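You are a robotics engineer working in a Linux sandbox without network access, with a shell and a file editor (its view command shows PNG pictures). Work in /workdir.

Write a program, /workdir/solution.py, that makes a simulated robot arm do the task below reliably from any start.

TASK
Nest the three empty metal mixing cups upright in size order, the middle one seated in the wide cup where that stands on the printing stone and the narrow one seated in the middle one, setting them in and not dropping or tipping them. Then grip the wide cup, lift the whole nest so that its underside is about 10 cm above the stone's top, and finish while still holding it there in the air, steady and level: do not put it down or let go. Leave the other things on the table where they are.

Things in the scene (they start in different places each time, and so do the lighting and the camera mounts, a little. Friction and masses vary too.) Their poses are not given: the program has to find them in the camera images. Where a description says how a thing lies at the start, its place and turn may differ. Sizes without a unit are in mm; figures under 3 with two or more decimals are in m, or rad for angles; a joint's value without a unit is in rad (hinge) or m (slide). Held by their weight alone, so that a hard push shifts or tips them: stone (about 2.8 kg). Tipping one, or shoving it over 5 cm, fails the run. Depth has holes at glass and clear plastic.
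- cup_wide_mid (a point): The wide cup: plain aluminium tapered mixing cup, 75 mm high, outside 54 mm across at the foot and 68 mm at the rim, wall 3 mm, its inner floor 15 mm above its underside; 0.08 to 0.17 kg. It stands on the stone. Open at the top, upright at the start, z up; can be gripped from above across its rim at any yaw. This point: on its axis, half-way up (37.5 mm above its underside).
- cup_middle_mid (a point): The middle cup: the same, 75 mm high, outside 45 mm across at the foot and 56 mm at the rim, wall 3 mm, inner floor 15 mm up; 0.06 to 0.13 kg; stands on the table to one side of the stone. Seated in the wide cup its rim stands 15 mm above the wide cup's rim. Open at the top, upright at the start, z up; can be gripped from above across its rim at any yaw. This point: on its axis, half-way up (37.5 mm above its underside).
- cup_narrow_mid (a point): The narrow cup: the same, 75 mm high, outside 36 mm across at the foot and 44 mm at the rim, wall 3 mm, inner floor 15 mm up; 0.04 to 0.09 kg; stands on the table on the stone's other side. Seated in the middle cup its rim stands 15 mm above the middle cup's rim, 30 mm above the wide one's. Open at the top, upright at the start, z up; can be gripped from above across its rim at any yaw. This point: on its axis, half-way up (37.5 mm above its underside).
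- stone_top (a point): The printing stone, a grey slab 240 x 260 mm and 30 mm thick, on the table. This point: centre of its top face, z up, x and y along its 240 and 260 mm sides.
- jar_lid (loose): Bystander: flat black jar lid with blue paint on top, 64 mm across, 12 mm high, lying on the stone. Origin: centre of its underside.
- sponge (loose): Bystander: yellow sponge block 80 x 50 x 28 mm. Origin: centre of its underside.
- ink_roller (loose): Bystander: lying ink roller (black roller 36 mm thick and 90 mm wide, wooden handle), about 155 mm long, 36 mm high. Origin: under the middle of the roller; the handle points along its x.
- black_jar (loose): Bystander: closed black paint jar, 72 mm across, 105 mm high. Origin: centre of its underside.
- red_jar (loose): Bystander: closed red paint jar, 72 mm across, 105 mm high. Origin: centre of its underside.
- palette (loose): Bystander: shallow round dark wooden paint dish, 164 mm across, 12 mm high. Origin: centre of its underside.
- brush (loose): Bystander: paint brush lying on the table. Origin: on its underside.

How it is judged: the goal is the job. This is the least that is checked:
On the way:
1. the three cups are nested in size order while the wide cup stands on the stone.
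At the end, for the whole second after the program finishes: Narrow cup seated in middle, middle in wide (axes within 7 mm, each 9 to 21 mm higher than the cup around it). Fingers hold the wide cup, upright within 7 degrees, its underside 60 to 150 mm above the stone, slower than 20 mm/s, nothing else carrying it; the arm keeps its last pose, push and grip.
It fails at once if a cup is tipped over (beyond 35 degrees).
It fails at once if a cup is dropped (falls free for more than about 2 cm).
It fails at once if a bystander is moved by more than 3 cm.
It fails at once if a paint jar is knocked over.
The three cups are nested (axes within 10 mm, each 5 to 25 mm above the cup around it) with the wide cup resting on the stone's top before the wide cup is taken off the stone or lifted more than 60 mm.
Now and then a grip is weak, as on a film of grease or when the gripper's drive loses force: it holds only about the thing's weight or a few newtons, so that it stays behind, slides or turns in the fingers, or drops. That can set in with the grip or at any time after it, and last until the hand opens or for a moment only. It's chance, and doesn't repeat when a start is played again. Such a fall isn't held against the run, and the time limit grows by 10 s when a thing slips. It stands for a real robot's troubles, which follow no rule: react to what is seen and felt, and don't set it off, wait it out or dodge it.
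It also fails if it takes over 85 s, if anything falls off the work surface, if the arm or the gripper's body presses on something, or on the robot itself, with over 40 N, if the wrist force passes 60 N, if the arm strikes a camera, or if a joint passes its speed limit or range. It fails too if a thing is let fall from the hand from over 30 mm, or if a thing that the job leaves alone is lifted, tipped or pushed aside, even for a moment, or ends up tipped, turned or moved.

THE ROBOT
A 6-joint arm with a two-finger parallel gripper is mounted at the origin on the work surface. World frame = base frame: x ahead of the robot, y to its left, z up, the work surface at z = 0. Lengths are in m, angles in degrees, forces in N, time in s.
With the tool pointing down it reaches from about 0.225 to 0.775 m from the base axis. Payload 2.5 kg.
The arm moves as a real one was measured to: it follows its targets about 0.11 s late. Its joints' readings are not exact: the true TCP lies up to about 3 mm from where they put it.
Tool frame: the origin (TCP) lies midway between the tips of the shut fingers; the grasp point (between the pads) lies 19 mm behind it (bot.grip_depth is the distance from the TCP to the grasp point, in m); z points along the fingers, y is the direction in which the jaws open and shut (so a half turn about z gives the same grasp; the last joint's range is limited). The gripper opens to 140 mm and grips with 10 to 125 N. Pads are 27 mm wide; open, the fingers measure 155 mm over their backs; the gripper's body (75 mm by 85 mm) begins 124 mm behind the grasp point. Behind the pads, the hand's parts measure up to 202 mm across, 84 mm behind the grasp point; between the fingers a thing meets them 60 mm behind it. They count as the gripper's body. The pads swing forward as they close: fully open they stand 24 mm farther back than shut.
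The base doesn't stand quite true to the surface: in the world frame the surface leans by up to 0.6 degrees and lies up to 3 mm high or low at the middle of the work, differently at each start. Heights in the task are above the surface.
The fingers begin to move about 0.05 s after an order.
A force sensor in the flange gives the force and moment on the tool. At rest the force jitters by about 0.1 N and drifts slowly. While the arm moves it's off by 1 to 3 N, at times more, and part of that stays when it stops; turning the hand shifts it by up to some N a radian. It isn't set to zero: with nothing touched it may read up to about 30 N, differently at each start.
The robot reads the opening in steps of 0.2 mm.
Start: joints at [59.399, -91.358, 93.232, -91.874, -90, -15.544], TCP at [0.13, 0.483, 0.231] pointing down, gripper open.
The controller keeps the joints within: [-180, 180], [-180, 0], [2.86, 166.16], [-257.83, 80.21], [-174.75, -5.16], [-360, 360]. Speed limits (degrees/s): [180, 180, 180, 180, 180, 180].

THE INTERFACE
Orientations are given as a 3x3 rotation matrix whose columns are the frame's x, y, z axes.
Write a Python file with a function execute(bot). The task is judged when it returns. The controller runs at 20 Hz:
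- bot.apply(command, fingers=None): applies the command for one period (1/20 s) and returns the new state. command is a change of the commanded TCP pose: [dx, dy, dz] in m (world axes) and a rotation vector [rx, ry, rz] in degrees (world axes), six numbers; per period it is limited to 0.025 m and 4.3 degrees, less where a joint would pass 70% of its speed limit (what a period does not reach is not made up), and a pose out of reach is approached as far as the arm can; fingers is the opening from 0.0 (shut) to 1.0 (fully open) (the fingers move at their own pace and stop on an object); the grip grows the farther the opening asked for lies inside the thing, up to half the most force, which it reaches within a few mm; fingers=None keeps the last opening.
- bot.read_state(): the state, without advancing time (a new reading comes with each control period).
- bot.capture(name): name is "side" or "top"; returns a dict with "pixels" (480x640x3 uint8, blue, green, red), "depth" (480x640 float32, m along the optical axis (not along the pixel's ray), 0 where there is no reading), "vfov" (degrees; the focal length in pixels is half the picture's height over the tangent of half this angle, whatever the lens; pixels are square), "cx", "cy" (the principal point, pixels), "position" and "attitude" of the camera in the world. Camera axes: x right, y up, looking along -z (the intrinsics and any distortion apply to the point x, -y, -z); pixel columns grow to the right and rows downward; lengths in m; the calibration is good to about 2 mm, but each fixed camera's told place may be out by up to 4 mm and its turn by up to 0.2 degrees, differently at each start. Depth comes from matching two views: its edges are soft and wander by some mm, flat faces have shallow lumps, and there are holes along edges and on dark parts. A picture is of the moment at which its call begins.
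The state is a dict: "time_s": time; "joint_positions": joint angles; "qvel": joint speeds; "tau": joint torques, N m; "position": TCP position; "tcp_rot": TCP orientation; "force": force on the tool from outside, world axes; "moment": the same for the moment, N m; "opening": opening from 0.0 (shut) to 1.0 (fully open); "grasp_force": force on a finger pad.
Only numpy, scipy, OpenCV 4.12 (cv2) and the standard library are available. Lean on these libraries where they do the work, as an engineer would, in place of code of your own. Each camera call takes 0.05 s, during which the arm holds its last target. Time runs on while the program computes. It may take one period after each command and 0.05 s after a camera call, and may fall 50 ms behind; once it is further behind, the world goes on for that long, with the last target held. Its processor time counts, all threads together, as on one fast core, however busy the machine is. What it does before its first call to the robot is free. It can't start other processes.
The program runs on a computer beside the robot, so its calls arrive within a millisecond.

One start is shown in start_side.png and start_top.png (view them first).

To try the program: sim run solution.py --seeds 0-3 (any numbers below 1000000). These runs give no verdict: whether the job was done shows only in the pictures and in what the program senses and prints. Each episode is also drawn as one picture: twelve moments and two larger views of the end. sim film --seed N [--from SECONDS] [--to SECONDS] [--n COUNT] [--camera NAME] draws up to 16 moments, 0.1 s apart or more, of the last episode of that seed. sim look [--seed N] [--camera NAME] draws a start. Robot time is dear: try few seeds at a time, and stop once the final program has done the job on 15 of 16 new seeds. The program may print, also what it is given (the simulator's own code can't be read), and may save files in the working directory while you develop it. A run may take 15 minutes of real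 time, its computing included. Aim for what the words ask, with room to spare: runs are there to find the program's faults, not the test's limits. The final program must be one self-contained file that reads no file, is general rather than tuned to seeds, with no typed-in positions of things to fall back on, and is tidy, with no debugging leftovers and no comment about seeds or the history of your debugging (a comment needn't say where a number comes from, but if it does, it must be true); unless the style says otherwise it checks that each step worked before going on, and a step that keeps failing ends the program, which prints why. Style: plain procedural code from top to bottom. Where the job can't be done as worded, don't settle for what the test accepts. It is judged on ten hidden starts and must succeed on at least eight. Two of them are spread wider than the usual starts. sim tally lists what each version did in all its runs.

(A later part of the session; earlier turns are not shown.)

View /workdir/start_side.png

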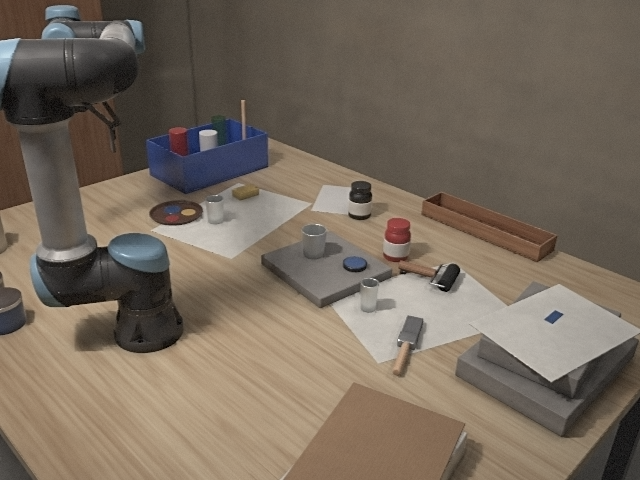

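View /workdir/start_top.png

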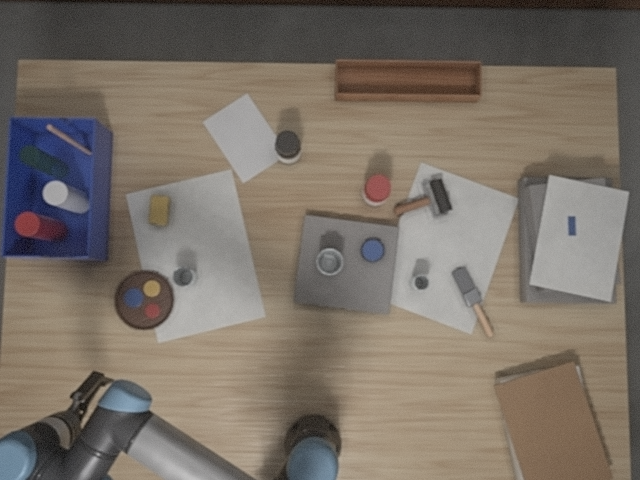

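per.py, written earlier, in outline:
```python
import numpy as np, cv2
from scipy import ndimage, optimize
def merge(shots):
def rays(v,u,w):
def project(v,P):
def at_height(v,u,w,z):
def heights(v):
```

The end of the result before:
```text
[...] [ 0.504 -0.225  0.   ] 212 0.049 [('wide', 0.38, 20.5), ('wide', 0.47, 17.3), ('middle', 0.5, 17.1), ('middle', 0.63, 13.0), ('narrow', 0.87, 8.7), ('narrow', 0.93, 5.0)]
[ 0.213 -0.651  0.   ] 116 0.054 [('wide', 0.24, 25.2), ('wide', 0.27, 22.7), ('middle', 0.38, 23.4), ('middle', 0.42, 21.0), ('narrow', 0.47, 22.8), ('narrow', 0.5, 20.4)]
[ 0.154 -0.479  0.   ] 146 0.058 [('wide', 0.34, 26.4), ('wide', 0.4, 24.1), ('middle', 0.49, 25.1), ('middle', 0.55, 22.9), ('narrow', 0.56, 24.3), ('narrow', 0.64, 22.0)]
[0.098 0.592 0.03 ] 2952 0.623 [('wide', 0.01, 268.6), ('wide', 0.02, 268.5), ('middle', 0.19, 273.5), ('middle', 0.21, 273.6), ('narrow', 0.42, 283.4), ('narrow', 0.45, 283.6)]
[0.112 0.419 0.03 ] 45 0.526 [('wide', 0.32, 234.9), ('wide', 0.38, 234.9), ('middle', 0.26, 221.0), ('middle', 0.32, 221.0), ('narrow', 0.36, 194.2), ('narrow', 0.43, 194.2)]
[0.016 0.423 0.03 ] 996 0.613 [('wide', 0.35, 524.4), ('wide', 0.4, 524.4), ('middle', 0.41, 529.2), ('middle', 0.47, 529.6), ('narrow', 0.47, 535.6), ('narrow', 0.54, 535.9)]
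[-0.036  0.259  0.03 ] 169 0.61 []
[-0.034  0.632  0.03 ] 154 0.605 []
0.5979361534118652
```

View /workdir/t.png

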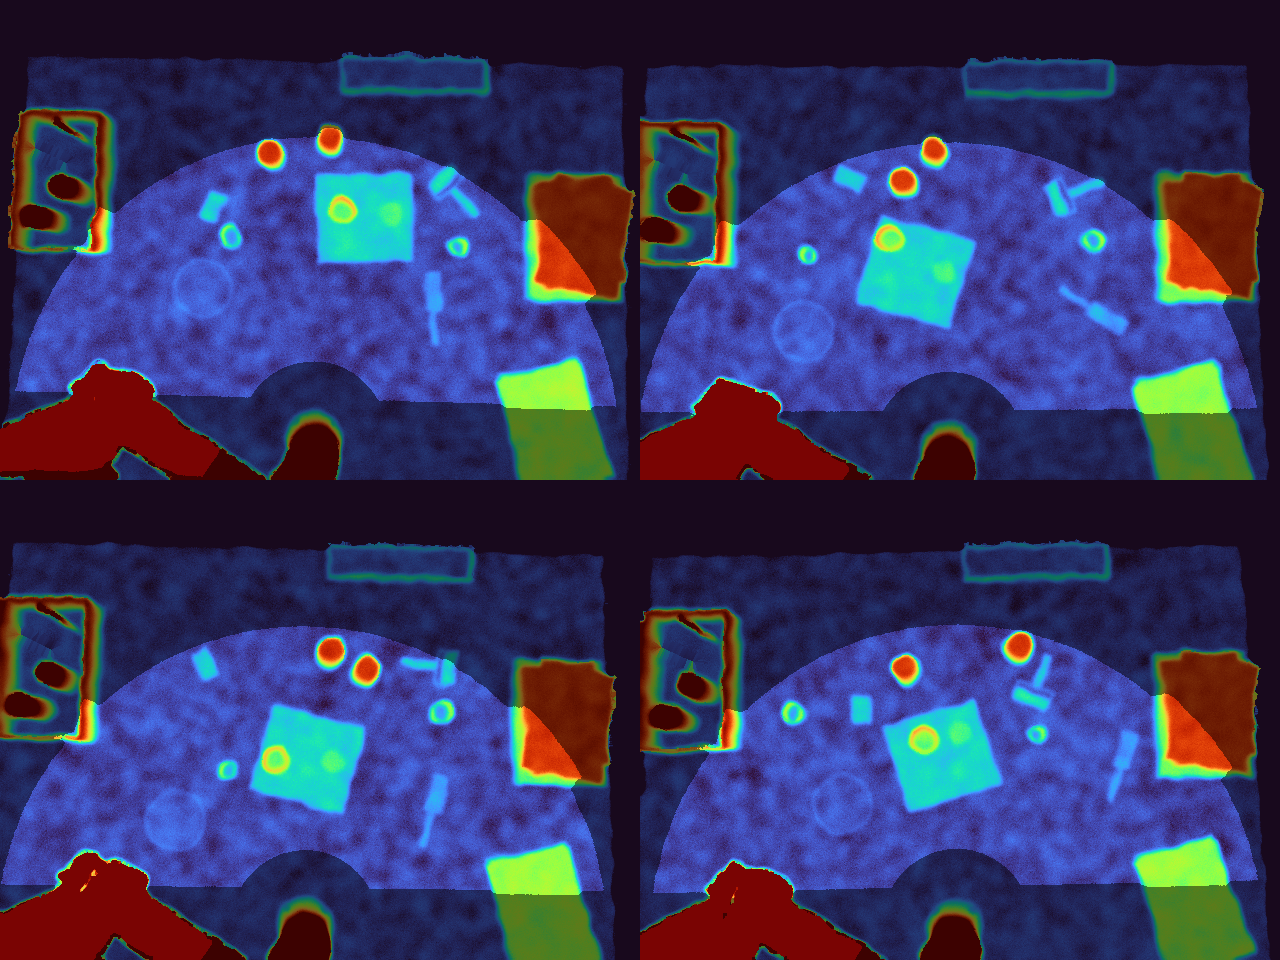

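```bash
cd /workdir; cat >> per.py <<'E'

def cup_template(v,name,foot,half=18):
    centre=project(v,foot+[0,0,CUP_HEIGHT])
    im=np.zeros((4*(2*half+1),)*2,np.float32); r0,r1=RADII[name]
    for z in np.linspace(0,CUP_HEIGHT,26):
        p=foot+[0,0,z]
        scale=4*v['focal']/((v['position']-p)@v['attitude'][:,2])
        c=tuple(np.rint(((project(v,p)-centre+half)*4+1.5)).astype(int).tolist())
        r=r0+(r1-r0)*z/CUP_HEIGHT
        layer=np.zeros(im.shape,np.uint8)
        cv2.circle(layer,c,round(r*scale),1,-1)
        if z>FLOOR+1e-6: cv2.circle(layer,c,round((r-WALL)*scale),0,-1)
        im[layer>0]=z
    im=cv2.resize(im,None,fx=.25,fy=.25,interpolation=cv2.INTER_AREA)
    m=cv2.dilate(np.uint8(im>0),np.ones((7,7),np.uint8))
    return cv2.GaussianBlur(im,(0,0),2),np.float32(m)
def misfit_map(v,name,above,work,half=18,tile=60):
    out=np.full(above.shape,np.inf,np.float32); pad=np.pad(above,half)
    for w in range(0,480,tile):
        for u in range(0,640,tile):
            if not (work[w:w+tile,u:u+tile]&(above[w:w+tile,u:u+tile]>.02)).any(): continue
            foot=at_height(v,u+tile/2,w+tile/2,CUP_HEIGHT)-[0,0,CUP_HEIGHT]
            T,M=cup_template(v,name,foot)
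            R=cv2.matchTemplate(pad[w:w+tile+2*half,u:u+tile+2*half],T,cv2.TM_SQDIFF,mask=M)
            out[w:w+tile,u:u+tile]=np.sqrt(abs(R)/(T*T*M).sum())
    out[~work]=np.inf
    return out
def sample(im,uv):
    return cv2.remap(im,np.float32(uv[...,0]),np.float32(uv[...,1]),cv2.INTER_CUBIC,borderMode=cv2.BORDER_REPLICATE)
def rim_fit(v,name,rim,span=.007,mode=0):
    g=np.log(v['pixels'].mean(2)+20)
    a=np.linspace(0,2*np.pi,48,endpoint=False); n=np.stack([np.cos(a),np.sin(a),0*a],-1)
    o=np.arange(-span,span+1e-6,.0005)
    C=rim+np.stack([*np.meshgrid(o,o),np.zeros((len(o),)*2)],-1).reshape(-1,3)
    R=RADII[name][1]
    f=lambda r:sample(g,project(v,C[:,None]+n*r))
    if mode==0:
        s=np.sqrt(abs(f(R+.0015)-f(R-.0015))).mean(1)+np.sqrt(abs(f(R-.0015)-f(R-.0045))).mean(1)
    elif mode==1:
        s=(f(R-.0012)-f(R-.005)).clip(-.1,.3).mean(1)+abs(f(R-.0012)-f(R+.0026)).clip(0,.3).mean(1)
    else:
        s=(f(R-.0015)-f(R-.0050)).clip(-.1,.3).mean(1)
    return C[s.argmax()]
E
cat > t2.py <<'E'
from per import *
import pickle,glob,time
rows=[]
for fn in sorted(glob.glob('data/p_*')):
    D=pickle.load(open(fn,'rb')); v=merge(D['top']); sv=merge(D['side']); t0=time.time()
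    P,h,work,c=heights(v)
    hs=cv2.GaussianBlur(h,(0,0),1)
    stone=cv2.morphologyEx(np.uint8(hs>.016),cv2.MORPH_OPEN,cv2.getStructuringElement(cv2.MORPH_ELLIPSE,(37,37)))
    above=h-np.float32(STONE)*stone
    row=[]
    for name in RADII:
        M=misfit_map(v,name,above,work); w,u=np.unravel_index(M.argmin(),M.shape)
        M2=M.copy(); M2[w-12:w+12,u-12:u+12]=9
        rim=at_height(v,u,w,CUP_HEIGHT+STONE*stone[w,u])
        fits=[rim_fit(v,name,rim,mode=m) for m in range(3)]
        sf=[rim_fit(sv,name,fits[0],.012,mode=m) for m in range(3)]
        print(name,rim.round(4),M.min().round(2),M2.min().round(2),[((f-rim)[:2]*1e3).round(1).tolist() for f in fits],'side',[((f-fits[0])[:2]*1e3).round(1).tolist() for f in sf])
        for vv,ff in((v,fits[0]),(sv,sf[0])):
            cu=np.rint(project(vv,ff)).astype(int); K=7
            im=cv2.resize(np.uint8(vv['pixels'][cu[1]-20:cu[1]+21,cu[0]-20:cu[0]+21]),None,fx=K,fy=K,interpolation=cv2.INTER_CUBIC)
            a=np.linspace(0,6.283,16,endpoint=False)
            for r in (RADII[name][1],):
              for q in project(vv,ff+r*np.stack([np.cos(a),np.sin(a),0*a],-1)):
                cv2.circle(im,tuple(np.rint((q-cu+20.5)*K-.5).astype(int).tolist()),1,(0,0,255),-1)
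            row.append(im)
    rows.append(np.hstack(row)); print(time.time()-t0)
cv2.imwrite('t.png',np.vstack(rows))
E
python3 t2.py
```

View /workdir/t.png

```text
wide [ 0.6028 -0.0617  0.105 ] 0.19 0.49 [[-2.0, 0.5], [1.0, 3.0], [1.5, 3.0]] side [[-7.0, -0.5], [-7.0, -4.0], [-5.5, -3.5]]
middle [0.5318 0.232  0.075 ] 0.29 0.45 [[-3.5, -3.0], [-1.5, 0.5], [-1.0, 0.5]] side [[-10.5, -7.5], [-7.5, -7.0], [-6.0, -6.0]]
narrow [ 0.5165 -0.37    0.075 ] 0.17 0.42 [[-0.5, -4.0], [0.0, 0.0], [1.0, -0.5]] side [[-11.0, 0.5], [-9.0, -1.0], [-8.5, -0.5]]
0.5410473346710205
wide [0.547  0.1467 0.105 ] 0.3 0.53 [[1.5, -1.5], [-0.5, 2.5], [-0.5, 2.5]] side [[-6.5, 2.0], [-6.0, 2.0], [-7.0, 1.5]]
middle [ 0.5414 -0.379   0.075 ] 0.23 0.53 [[1.0, -2.5], [-1.0, 0.5], [-1.0, 0.5]] side [[-8.5, -1.0], [-12.0, -3.0], [-12.0, -3.0]]
narrow [0.5098 0.3643 0.075 ] 0.28 0.42 [[2.0, 2.0], [-2.0, 2.5], [-1.5, 3.0]] side [[-5.0, 2.0], [-7.0, 0.0], [-7.0, -1.5]]
0.701300859451294
wide [0.4415 0.0823 0.105 ] 0.2 0.41 [[0.0, -1.5], [0.5, 3.0], [0.5, 2.5]] side [[0.0, 11.5], [0.5, 11.0], [1.0, 12.0]]
middle [ 0.5756 -0.3564  0.075 ] 0.15 0.44 [[3.5, 1.0], [1.5, 1.0], [3.5, 1.0]] side [[-1.0, 4.0], [-3.0, 5.0], [-5.0, 4.5]]
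narrow [0.4118 0.2104 0.075 ] 0.22 0.41 [[3.0, -4.0], [3.0, 0.0], [3.5, 0.0]] side [[1.0, 10.0], [3.0, 12.0], [1.5, 12.0]]
0.5107517242431641
wide [0.4918 0.0759 0.105 ] 0.26 0.5 [[-2.0, -3.0], [-4.5, 0.5], [-4.5, 1.0]] side [[-3.5, -11.5], [-5.0, -12.0], [-4.0, -12.0]]
middle [0.5716 0.4229 0.075 ] 0.26 0.45 [[-1.5, 1.5], [-0.5, -0.5], [-2.0, 2.0]] side [[-3.0, -12.0], [-8.0, -9.5], [-7.0, 1.5]]
narrow [ 0.5032 -0.2209  0.075 ] 0.19 0.44 [[-0.5, 5.0], [-1.0, 1.0], [-0.5, 1.0]] side [[-1.5, -12.0], [-2.5, -12.0], [-1.5, -12.0]]
0.5643618106842041
```

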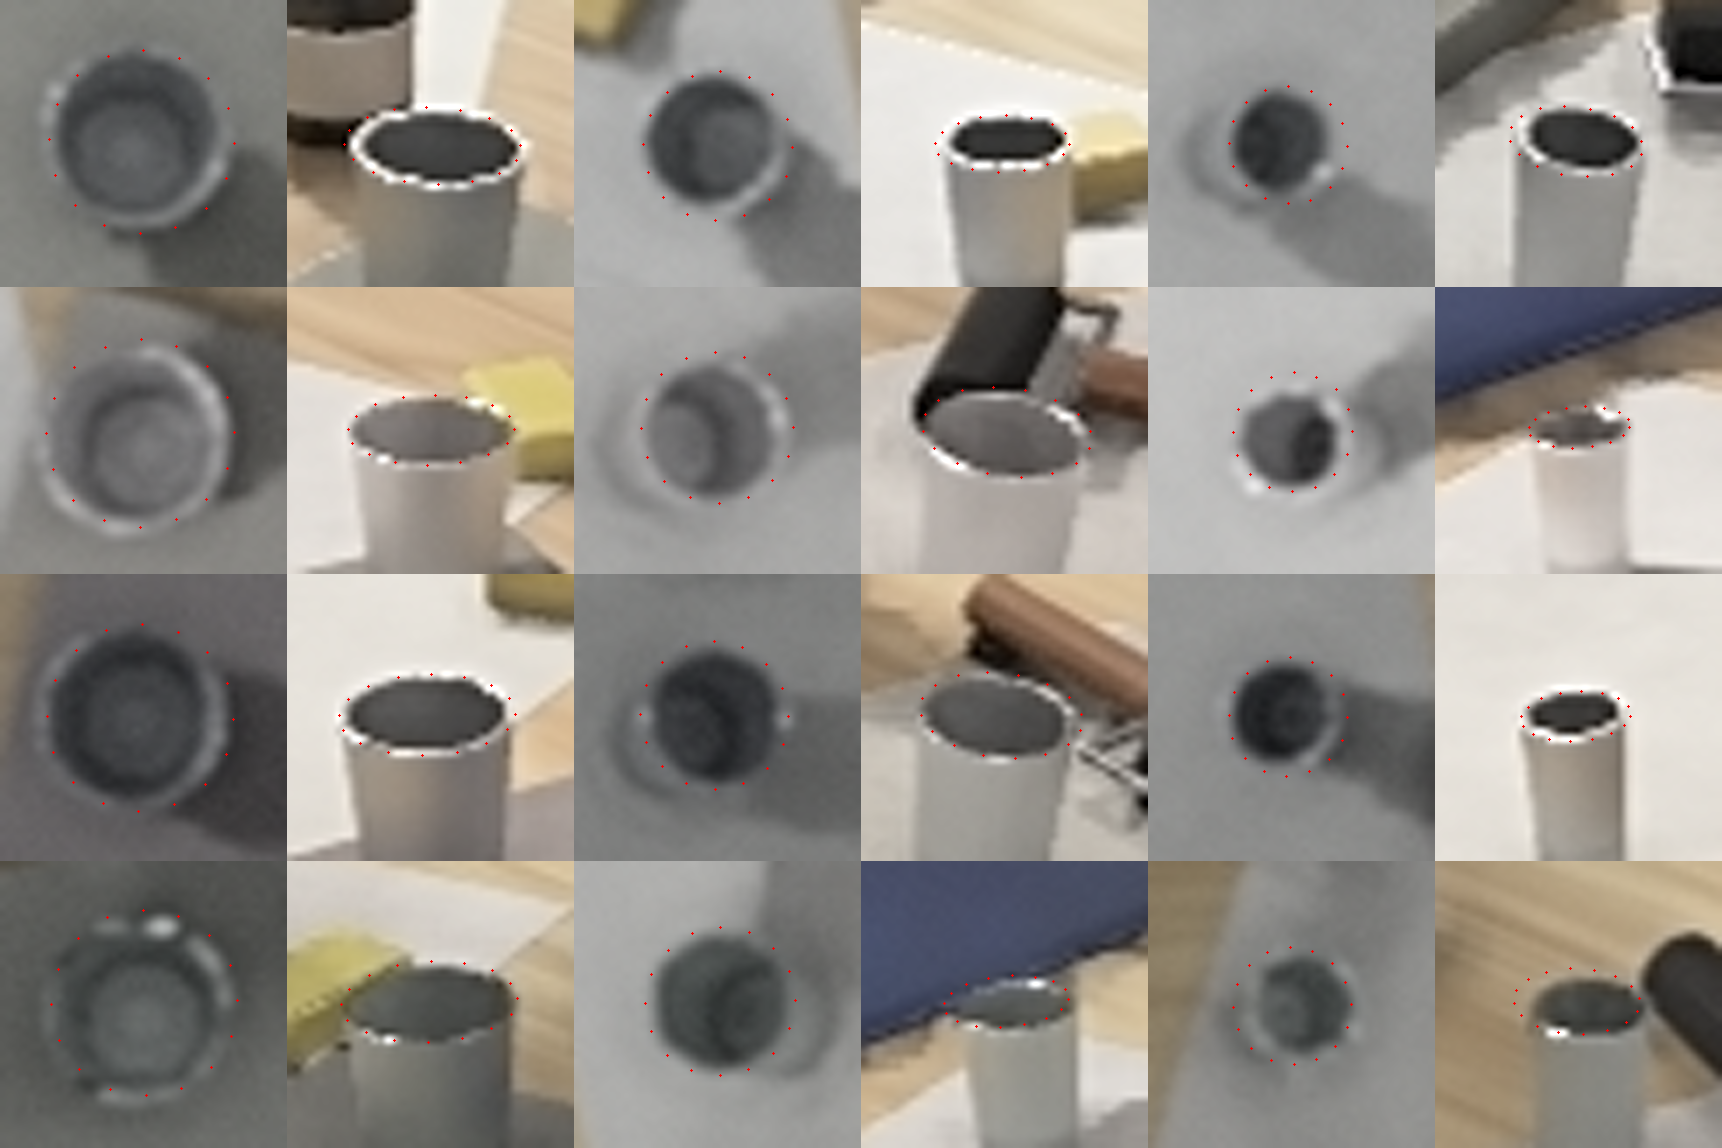

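```bash
cd /workdir; cat per.py > exp1.py; cat >> exp1.py <<'E'
import pickle
from scipy.spatial.transform import Rotation as Rot
LOG=[]
def down(yaw):
    c,s=np.cos(yaw),np.sin(yaw)
    return np.array([[-s,c,0],[c,s,0],[0,0,-1.]])
def step(bot,d=np.zeros(6),f=None):
    s=bot.apply(d,f); LOG.append(s); return s
def move(bot,p,R=None,v=.25,f=None):
    s=bot.read_state(); d=np.array(p)-s['position']
    r=np.zeros(3) if R is None else Rot.from_matrix(R@s['tcp_rot'].T).as_rotvec(degrees=True)
    n=int(max(np.linalg.norm(d)/v,np.linalg.norm(r)/50,.3)*20*1.5)+1
    for k in np.diff((1-np.cos(np.linspace(0,np.pi,n+1)))/2): step(bot,np.r_[d,r]*k,f)
    for i in range(7): s=step(bot)
    print('move err',((s['position']-p)*1e3).round(2),s['time_s'])
def pr(s): print('%.2f'%s['time_s'],(s['position']*1e3).round(2),s['force'].round(2),s['moment'].round(3),'%.1f'%(s['opening']*140),'%.3f'%s['grasp_force'])
def execute(bot):
    v=merge([bot.capture('top') for i in range(5)])
    P,h,work,c=heights(v); hs=cv2.GaussianBlur(h,(0,0),1)
    stone=cv2.morphologyEx(np.uint8(hs>.016),cv2.MORPH_OPEN,cv2.getStructuringElement(cv2.MORPH_ELLIPSE,(37,37)))
    above=h-np.float32(STONE)*stone
    M=misfit_map(v,'wide',above,work); w,u=np.unravel_index(M.argmin(),M.shape)
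    rim=rim_fit(v,'wide',at_height(v,u,w,.105),mode=1); print(rim)
    caps={'bg':bot.capture('side'),'bgtop':v}
    move(bot,[rim[0]-.075,rim[1],.2],down(-np.pi/4),f=0.)
    move(bot,[rim[0]-.075,rim[1],.045])
    caps['a']=(bot.capture('side'),bot.read_state())
    f0=bot.read_state()['force']
    for i in range(80):
        s=step(bot,[0,0,-.0005,0,0,0]); pr(s)
        if s['force'][2]-f0[2]>6: break
    for i in range(8): pr(step(bot))
    z=s['position'][2]
    move(bot,[rim[0]-.075,rim[1],.14])
    move(bot,[rim[0],rim[1],.14],down(0),f=.7)
    for yaw in (0,-np.pi/2):
        move(bot,[rim[0]+.002,rim[1]+.002,z+.06],down(yaw))
        caps[yaw]=(bot.capture('side'),bot.read_state(),bot.capture('top'))
        for w in np.arange(88,62,-.6):
            s=step(bot,f=w/140); print('%.1f'%w,end=' '); pr(s)
        for i in range(5): pr(step(bot))
        for i in range(8): pr(step(bot,f=.65))
    pickle.dump((caps,LOG),open('data/e1.pkl','wb'))
E
sim run exp1.py --seeds 0; ls pics
```

```text
seed 0: ran (20.46 s, 0.11 s of it while the program computed)
  peaks (forces smoothed over 0.04 s; joint_speed as a share of its limit): {'wrist_N': 30.37, 'joint_speed': 0.28}
  printed:
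    [0.5464952  0.14876249 0.105     ]
    move err [-0.  0.  0.] 3.6583
    move err [-0.01 -0.   -0.  ] 4.9583
    5.06 [471.5  148.76  44.98] [  9.46   7.24 -15.88] [ 0.106 -0.398 -0.118] 0.0 0.000
    5.11 [471.53 148.78  44.83] [  9.09   7.01 -15.38] [ 0.103 -0.388 -0.117] 0.0 0.000
    5.16 [471.53 148.77  44.48] [  8.73   6.86 -15.82] [ 0.101 -0.385 -0.112] 0.0 0.000
    5.21 [471.52 148.76  44.03] [  9.05   6.78 -15.51] [ 0.1   -0.375 -0.107] 0.0 0.000
    5.26 [471.52 148.77  43.56] [  9.31   6.68 -15.21] [ 0.105 -0.384 -0.112] 0.0 0.000
    5.31 [471.51 148.77  43.06] [  9.65   6.98 -15.95] [ 0.103 -0.405 -0.118] 0.0 0.000
    5.36 [471.51 148.76  42.57] [  9.33   7.37 -15.18] [ 0.119 -0.39  -0.105] 0.0 0.000
    5.41 [471.5  148.76  42.06] [  9.4    7.49 -15.51] [ 0.113 -0.399 -0.116] 0.0 0.000
    5.46 [471.51 148.76  41.56] [  9.24   6.61 -15.44] [ 0.098 -0.392 -0.116] 0.0 0.000
    5.51 [471.51 148.76  41.06] [  9.53   6.92 -15.57] [ 0.108 -0.4   -0.113] 0.0 0.000
    5.56 [471.5  148.76  40.55] [  9.72   7.02 -15.44] [ 0.105 -0.396 -0.115] 0.0 0.000
    5.61 [471.5  148.77  40.06] [  9.52   7.37 -15.34] [ 0.115 -0.389 -0.117] 0.0 0.000
    5.66 [471.51 148.77  39.56] [  9.8    7.09 -15.69] [ 0.094 -0.388 -0.116] 0.0 0.000
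    5.71 [471.5  148.77  39.07] [  9.9    6.63 -15.61] [ 0.09  -0.399 -0.118] 0.0 0.000
    5.76 [471.5  148.77  38.55] [  9.82   7.06 -15.63] [ 0.11  -0.4   -0.123] 0.0 0.000
    5.81 [471.51 148.76  38.06] [  9.7    7.85 -15.9 ] [ 0.118 -0.401 -0.118] 0.0 0.000
    5.86 [471.51 148.76  37.56] [  9.9    7.63 -15.62] [ 0.109 -0.399 -0.119] 0.0 0.000
    5.91 [471.51 148.76  37.07] [  9.77   7.31 -15.59] [ 0.108 -0.403 -0.123] 0.0 0.000
    5.96 [471.5  148.76  36.56] [  9.73   7.14 -15.85] [ 0.093 -0.402 -0.119] 0.0 0.000
    6.01 [471.5  148.76  36.06] [  9.68   7.57 -15.63] [ 0.122 -0.411 -0.119] 0.0 0.000
    6.06 [471.5  148.77  35.56] [  9.78   7.5  -15.68] [ 0.118 -0.408 -0.113] 0.0 0.000
    6.11 [471.5  148.77  35.06] [  9.6    7.59 -15.74] [ 0.118 -0.403 -0.124] 0.0 0.000
    6.16 [471.57 148.75  34.7 ] [ 3.49  6.74 -1.01] [-0.156  1.671 -0.101] 0.0 7.557
    6.21 [471.64 148.72  34.63] [-0.94  5.83  8.02] [-0.331  3.227 -0.107] 0.0 12.048
    6.26 [471.65 148.72  34.6 ] [-2.49  5.66 10.88] [-0.401  3.797 -0.112] 0.0 13.445
    6.31 [471.67 148.72  34.61] [-3.09  5.53 11.21] [-0.442  3.942 -0.111] 0.0 13.700
    6.36 [471.67 148.72  34.6 ] [-2.95  5.5  11.29] [-0.444  3.988 -0.117] 0.0 13.728
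    6.41 [471.67 148.72  34.6 ] [-2.95  5.61 11.41] [-0.455  4.001 -0.111] 0.0 13.718
    6.46 [471.67 148.72  34.6 ] [-3.07  5.39 11.31] [-0.462  4.012 -0.11 ] 0.0 13.707
    6.51 [471.67 148.72  34.6 ] [-3.21  5.37 11.48] [-0.456  4.007 -0.112] 0.0 13.700
    6.56 [471.68 148.72  34.61] [-2.97  5.3  11.21] [-0.452  4.003 -0.108] 0.0 13.701
    move err [-0.16  0.04 -1.11] 7.5583
    move err [-0.02  0.01  0.  ] 9.3083
    move err [-0.01  0.    0.  ] 10.1583
    88.0 10.31 [548.5  150.75  94.71] [  1.91   9.   -15.23] [ 0.267 -0.207 -0.092] 97.9 0.000
    87.4 10.36 [548.5  150.76  94.73] [  1.99   9.   -14.93] [ 0.273 -0.202 -0.086] 89.3 0.000
    86.8 10.41 [548.5  150.76  94.7 ] [  1.73   9.23 -14.93] [ 0.266 -0.204 -0.094] 87.5 0.000
    86.2 10.46 [548.5  150.76  94.7 ] [  1.89   9.11 -14.64] [ 0.274 -0.207 -0.086] 86.8 0.000
    85.6 10.51 [548.49 150.75  94.7 ] [  1.99   9.4  -14.84] [ 0.27  -0.204 -0.094] 86.2 0.000
    85.0 10.56 [548.49 150.75  94.7 ] [  1.67   9.39 -14.7 ] [ 0.271 -0.201 -0.101] 85.7 0.000
    84.4 10.61 [548.5  150.76  94.71] [  1.8    9.11 -15.08] [ 0.279 -0.208 -0.097] 85.0 0.000
    83.8 10.66 [548.5  150.76  94.71] [  2.26   9.06 -14.9 ] [ 0.271 -0.205 -0.094] 84.5 0.000
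    83.2 10.71 [548.5  150.75  94.7 ] [  1.85   9.24 -15.14] [ 0.277 -0.199 -0.091] 83.8 0.000
    82.6 10.76 [548.5  150.76  94.71] [  1.85   9.01 -14.94] [ 0.269 -0.201 -0.092] 83.2 0.000
    82.0 10.81 [548.49 150.76  94.69] [  1.92   9.26 -14.75] [ 0.273 -0.204 -0.093] 82.7 0.000
    81.4 10.86 [548.5  150.75  94.7 ] [  2.1    9.24 -14.73] [ 0.269 -0.199 -0.096] 82.0 0.000
    80.8 10.91 [548.5  150.76  94.71] [  2.28   9.3  -14.84] [ 0.271 -0.199 -0.089] 81.3 0.000
    80.2 10.96 [548.5  150.76  94.71] [  1.92   9.21 -15.05] [ 0.267 -0.208 -0.094] 80.8 0.000
    79.6 11.01 [548.51 150.76  94.72] [  1.96   9.29 -14.92] [ 0.272 -0.201 -0.099] 80.2 0.000
    79.0 11.06 [548.5  150.75  94.7 ] [  2.11   8.86 -14.99] [ 0.275 -0.21  -0.089] 79.7 0.000
    78.4 11.11 [548.5  150.76  94.71] [  1.65   9.38 -14.93] [ 0.271 -0.209 -0.089] 79.0 0.000
    77.8 11.16 [548.5  150.75  94.71] [  1.65   9.22 -14.78] [ 0.272 -0.2   -0.097] 78.4 0.000
    77.2 11.21 [548.49 150.76  94.7 ] [  1.93   9.3  -15.01] [ 0.27  -0.196 -0.086] 77.9 0.000
    76.6 11.26 [548.5  150.76  94.71] [  1.79   8.98 -14.88] [ 0.267 -0.199 -0.084] 77.2 0.000
    76.0 11.31 [548.5  150.75  94.7 ] [  1.76   9.29 -15.21] [ 0.275 -0.194 -0.088] 76.7 0.003
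    75.4 11.36 [548.47 150.76  94.7 ] [  1.32   9.32 -14.8 ] [ 0.27  -0.076 -0.095] 76.0 0.176
    74.8 11.41 [548.48 150.76  94.71] [  1.64   8.97 -14.58] [ 0.263 -0.082 -0.091] 75.4 0.175
    74.2 11.46 [548.48 150.77  94.71] [  1.89   9.14 -14.5 ] [ 0.262 -0.08  -0.091] 74.9 0.183
    73.6 11.51 [548.48 150.76  94.71] [  1.49   9.28 -14.85] [ 0.259 -0.072 -0.097] 74.2 0.191
    73.0 11.56 [548.47 150.76  94.71] [  1.4    9.13 -14.46] [ 0.273 -0.065 -0.092] 73.5 0.195
    72.4 11.61 [548.48 150.75  94.71] [  1.34   9.26 -14.79] [ 0.281 -0.069 -0.089] 73.0 0.198
    71.8 11.66 [548.48 150.76  94.72] [  1.5    9.23 -14.49] [ 0.274 -0.061 -0.097] 72.4 0.201
    71.2 11.71 [548.48 150.76  94.72] [  1.51   9.37 -14.53] [ 0.275 -0.067 -0.092] 71.9 0.202
    70.6 11.76 [548.47 150.77  94.71] [  1.54   9.4  -14.69] [ 0.276 -0.073 -0.09 ] 71.2 0.203
    70.0 11.81 [548.47 150.77  94.71] [  1.73   9.39 -14.94] [ 0.275 -0.076 -0.099] 70.5 0.203
    69.4 11.86 [548.46 150.76  94.7 ] [  1.86   9.72 -14.6 ] [ 0.278 -0.078 -0.086] 70.1 0.204
    68.8 11.91 [548.47 150.76  94.7 ] [  1.68   9.24 -14.69] [ 0.28  -0.075 -0.091] 69.4 0.204
    68.2 11.96 [548.48 150.76  94.71] [  2.09   9.44 -14.98] [ 0.284 -0.086 -0.088] 68.9 0.203
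    67.6 12.01 [548.47 150.76  94.71] [  1.98   9.05 -15.27] [ 0.275 -0.077 -0.095] 68.2 0.204
    67.0 12.06 [548.48 150.75  94.7 ] [  2.14   9.43 -15.02] [ 0.277 -0.087 -0.096] 67.6 0.203
    66.4 12.11 [548.47 150.76  94.71] [  2.04   9.2  -14.98] [ 0.282 -0.086 -0.091] 67.1 0.203
    65.8 12.16 [548.47 150.76  94.72] [  1.83   9.63 -15.07] [ 0.285 -0.086 -0.1  ] 66.4 0.203
    65.2 12.21 [548.49 150.76  94.75] [  1.45   9.31 -14.38] [ 0.261 -0.036 -0.094] 65.9 2.685
    64.6 12.26 [548.53 150.77  94.83] [  1.77   9.43 -13.64] [ 0.262  0.064 -0.098] 65.4 7.851
    64.0 12.31 [548.55 150.76  94.89] [  1.07   9.46 -12.49] [ 0.256  0.168 -0.094] 65.1 13.541
    63.4 12.36 [548.58 150.77  94.95] [  1.13   9.34 -11.87] [ 0.254  0.276 -0.091] 64.7 19.505
    62.8 12.41 [548.61 150.77  95.02] [  0.4    9.46 -10.76] [ 0.238  0.381 -0.098] 64.2 25.763
    62.2 12.46 [548.63 150.77  95.08] [ 0.36  9.51 -9.9 ] [ 0.238  0.479 -0.098] 63.9 32.243
    12.51 [548.66 150.78  95.16] [ 0.77  9.61 -8.8 ] [ 0.229  0.573 -0.1  ] 63.6 38.832
    12.56 [548.66 150.77  95.15] [ 0.65  9.34 -8.64] [ 0.227  0.551 -0.099] 63.6 38.886
    12.61 [548.66 150.77  95.16] [ 0.76  9.23 -8.58] [ 0.227  0.551 -0.102] 63.6 38.886
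    12.66 [548.67 150.77  95.17] [ 1.16  9.65 -8.14] [ 0.226  0.56  -0.101] 63.6 38.887
    12.71 [548.66 150.77  95.16] [ 0.9   9.51 -8.55] [ 0.23   0.553 -0.101] 63.6 38.885
    12.76 [548.66 150.77  95.16] [ 0.81  9.29 -8.42] [ 0.221  0.549 -0.103] 63.6 38.886
    12.81 [548.54 150.77  94.89] [  2.89  10.21 -15.36] [ 0.281 -0.216 -0.106] 73.5 0.000
    12.86 [548.49 150.76  94.75] [  2.55   9.42 -15.34] [ 0.276 -0.219 -0.092] 86.0 0.000
    12.91 [548.49 150.76  94.73] [  2.61   9.28 -15.32] [ 0.281 -0.235 -0.096] 90.8 0.000
    12.96 [548.5  150.75  94.72] [  2.86   9.41 -15.12] [ 0.272 -0.237 -0.093] 91.0 0.000
    13.01 [548.5  150.76  94.72] [  2.96   9.23 -15.15] [ 0.271 -0.233 -0.1  ] 91.0 0.000
    13.06 [548.49 150.76  94.7 ] [  2.73   9.32 -15.47] [ 0.27  -0.234 -0.099] 91.0 0.000
    13.11 [548.49 150.76  94.71] [  2.82   9.49 -15.41] [ 0.278 -0.234 -0.094] 91.0 0.000
    move err [ 0.   -0.   -0.01] 16.2083
    88.0 16.36 [548.49 150.77  94.69] [ 13.01   1.17 -15.58] [-0.12  -0.397 -0.118] 91.0 0.000
    87.4 16.41 [548.51 150.74  94.7 ] [ 12.7    0.92 -15.68] [-0.115 -0.394 -0.119] 88.1 0.000
    86.8 16.46 [548.5  150.76  94.7 ] [ 12.94   0.78 -15.63] [-0.111 -0.393 -0.108] 87.5 0.000
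    86.2 16.51 [548.5  150.76  94.69] [ 12.72   1.04 -15.84] [-0.109 -0.39  -0.12 ] 86.8 0.000
    85.6 16.56 [548.5  150.77  94.69] [ 12.73   0.83 -15.79] [-0.116 -0.396 -0.106] 86.2 0.000
    85.0 16.61 [548.5  150.76  94.69] [ 13.01   1.07 -16.03] [-0.12 -0.4  -0.12] 85.7 0.000
    84.4 16.66 [548.49 150.76  94.69] [ 12.87   0.91 -15.66] [-0.114 -0.393 -0.118] 85.0 0.000
    83.8 16.71 [548.51 150.75  94.7 ] [ 13.09   1.08 -15.54] [-0.119 -0.389 -0.107] 84.5 0.000
    83.2 16.76 [548.5  150.75  94.69] [ 12.74   1.18 -15.75] [-0.118 -0.396 -0.113] 83.8 0.000
    82.6 16.81 [548.5  150.76  94.69] [ 12.43   1.3  -15.86] [-0.116 -0.391 -0.118] 83.2 0.000
    82.0 16.86 [548.5  150.76  94.7 ] [ 12.83   0.93 -15.68] [-0.121 -0.391 -0.117] 82.7 0.000
    81.4 16.91 [548.5  150.76  94.7 ] [ 13.03   0.91 -15.58] [-0.125 -0.393 -0.125] 82.0 0.000
    80.8 16.96 [548.49 150.76  94.68] [ 12.79   0.99 -15.73] [-0.12  -0.394 -0.112] 81.3 0.000
    80.2 17.01 [548.5  150.76  94.7 ] [ 12.97   0.94 -15.75] [-0.119 -0.39  -0.127] 80.8 0.000
    79.6 17.06 [548.5  150.76  94.7 ] [ 12.9    1.21 -15.55] [-0.116 -0.395 -0.122] 80.2 0.000
    79.0 17.11 [548.5  150.76  94.7 ] [ 12.77   1.07 -15.51] [-0.115 -0.393 -0.116] 79.7 0.000
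    78.4 17.16 [548.5  150.76  94.7 ] [ 12.73   0.9  -15.6 ] [-0.125 -0.403 -0.114] 79.0 0.000
    77.8 17.21 [548.5  150.76  94.69] [ 13.09   1.03 -15.89] [-0.115 -0.397 -0.119] 78.4 0.000
    77.2 17.26 [548.5  150.76  94.69] [ 12.96   1.08 -15.53] [-0.122 -0.396 -0.114] 77.9 0.000
    76.6 17.31 [548.5  150.75  94.7 ] [ 12.58   0.78 -15.72] [-0.171 -0.398 -0.115] 77.2 0.069
    76.0 17.36 [548.52 150.72  94.71] [ 12.68   0.39 -15.53] [-0.235 -0.401 -0.119] 76.7 0.155
    75.4 17.41 [548.53 150.71  94.73] [ 13.24   0.52 -15.72] [-0.228 -0.394 -0.116] 76.0 0.137
    74.8 17.46 [548.53 150.7   94.72] [ 12.78   0.51 -15.63] [-0.227 -0.394 -0.12 ] 75.4 0.139
    74.2 17.51 [548.53 150.72  94.73] [ 12.87  -0.17 -15.71] [-0.237 -0.401 -0.115] 74.9 0.139
    73.6 17.56 [548.53 150.72  94.73] [ 12.56  -0.03 -15.87] [-0.239 -0.389 -0.117] 74.2 0.138
    73.0 17.61 [548.52 150.7   94.71] [ 12.49   0.65 -15.83] [-0.237 -0.397 -0.11 ] 73.5 0.139
    72.4 17.66 [548.53 150.71  94.73] [ 12.57   0.26 -15.98] [-0.235 -0.389 -0.115] 73.0 0.139
    71.8 17.71 [548.53 150.71  94.73] [ 1.243e+01  1.000e-02 -1.604e+01] [-0.234 -0.39  -0.113] 72.4 0.139
    71.2 17.76 [548.52 150.71  94.72] [ 12.47   0.36 -15.74] [-0.231 -0.386 -0.119] 71.9 0.139
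    70.6 17.81 [548.52 150.71  94.72] [ 12.55   0.54 -16.16] [-0.224 -0.384 -0.11 ] 71.2 0.139
    70.0 17.86 [548.54 150.71  94.74] [ 12.69   0.68 -16.26] [-0.233 -0.387 -0.115] 70.5 0.139
    69.4 17.91 [548.53 150.71  94.73] [ 12.45   0.43 -16.16] [-0.226 -0.385 -0.12 ] 70.1 0.139
    68.8 17.96 [548.53 150.71  94.72] [ 12.76   0.24 -16.15] [-0.229 -0.381 -0.113] 69.4 0.140
    68.2 18.01 [548.55 150.69  94.76] [ 12.41   0.1  -14.39] [-0.308 -0.279 -0.118] 68.9 1.293
    67.6 18.06 [548.59 150.7   94.85] [ 12.29   0.17 -13.76] [-0.299 -0.159 -0.121] 68.4 4.157
    67.0 18.11 [548.62 150.69  94.93] [ 12.01   0.34 -12.68] [-0.329 -0.082 -0.119] 67.9 8.236
    66.4 18.16 [548.66 150.71  95.01] [ 11.87   0.29 -11.66] [-0.33  -0.023 -0.126] 67.4 13.029
    65.8 18.21 [548.69 150.7   95.08] [ 11.19   0.36 -11.15] [-0.33   0.039 -0.127] 67.1 18.255
    65.2 18.26 [548.72 150.71  95.15] [11.04 -0.07 -9.63] [-0.359  0.212 -0.131] 66.7 23.766
    64.6 18.31 [548.76 150.72  95.22] [11.18 -0.33 -8.87] [-0.358  0.196 -0.14 ] 66.2 29.473
    64.0 18.36 [548.79 150.72  95.3 ] [10.8  -0.15 -7.91] [-0.384  0.362 -0.132] 65.9 35.321
    63.4 18.41 [548.83 150.72  95.36] [11.11 -0.29 -7.28] [-0.376  0.323 -0.134] 65.4 41.266
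    62.8 18.46 [548.87 150.72  95.45] [10.38 -0.29 -6.02] [-0.394  0.485 -0.137] 65.1 47.300
    62.2 18.51 [548.91 150.73  95.51] [10.55 -0.03 -5.22] [-0.377  0.446 -0.143] 64.7 53.388
    18.56 [548.93 150.72  95.58] [ 9.87 -0.29 -4.06] [-0.394  0.626 -0.139] 64.4 59.539
    18.61 [548.93 150.73  95.58] [10.01 -0.55 -3.91] [-0.397  0.596 -0.137] 64.4 59.594
    18.66 [548.91 150.74  95.57] [10.49 -0.2  -4.48] [-0.401  0.596 -0.13 ] 64.4 59.594
    18.71 [548.92 150.73  95.58] [10.28 -0.03 -3.88] [-0.39   0.59  -0.135] 64.4 59.594
    18.76 [548.92 150.72  95.58] [10.14 -0.05 -4.05] [-0.39   0.595 -0.145] 64.4 59.594
    18.81 [548.92 150.73  95.58] [10.42 -0.27 -3.85] [-0.397  0.596 -0.14 ] 64.4 59.595
    18.86 [548.62 150.77  95.06] [ 13.22   0.31 -15.52] [-0.146 -0.386 -0.124] 74.2 0.000
    18.91 [548.51 150.76  94.8 ] [ 13.88  -0.39 -15.49] [-0.167 -0.414 -0.135] 86.7 0.000
    18.96 [548.5  150.76  94.72] [ 13.74  -0.5  -15.39] [-0.157 -0.435 -0.131] 90.8 0.000
    19.01 [548.5  150.76  94.71] [ 13.6   -0.32 -15.86] [-0.165 -0.429 -0.136] 91.0 0.000
    19.06 [548.49 150.75  94.7 ] [ 13.55  -0.5  -15.28] [-0.165 -0.431 -0.132] 91.0 0.000
    19.11 [548.5  150.76  94.69] [ 13.89  -0.61 -15.36] [-0.161 -0.424 -0.132] 91.0 0.000
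    19.16 [548.49 150.77  94.7 ] [ 13.74  -0.35 -15.53] [-0.163 -0.434 -0.134] 91.0 0.000
seed 0 drawn, picture: /workdir/pics/film_5_0.png
1 run
film_5_0.png
```

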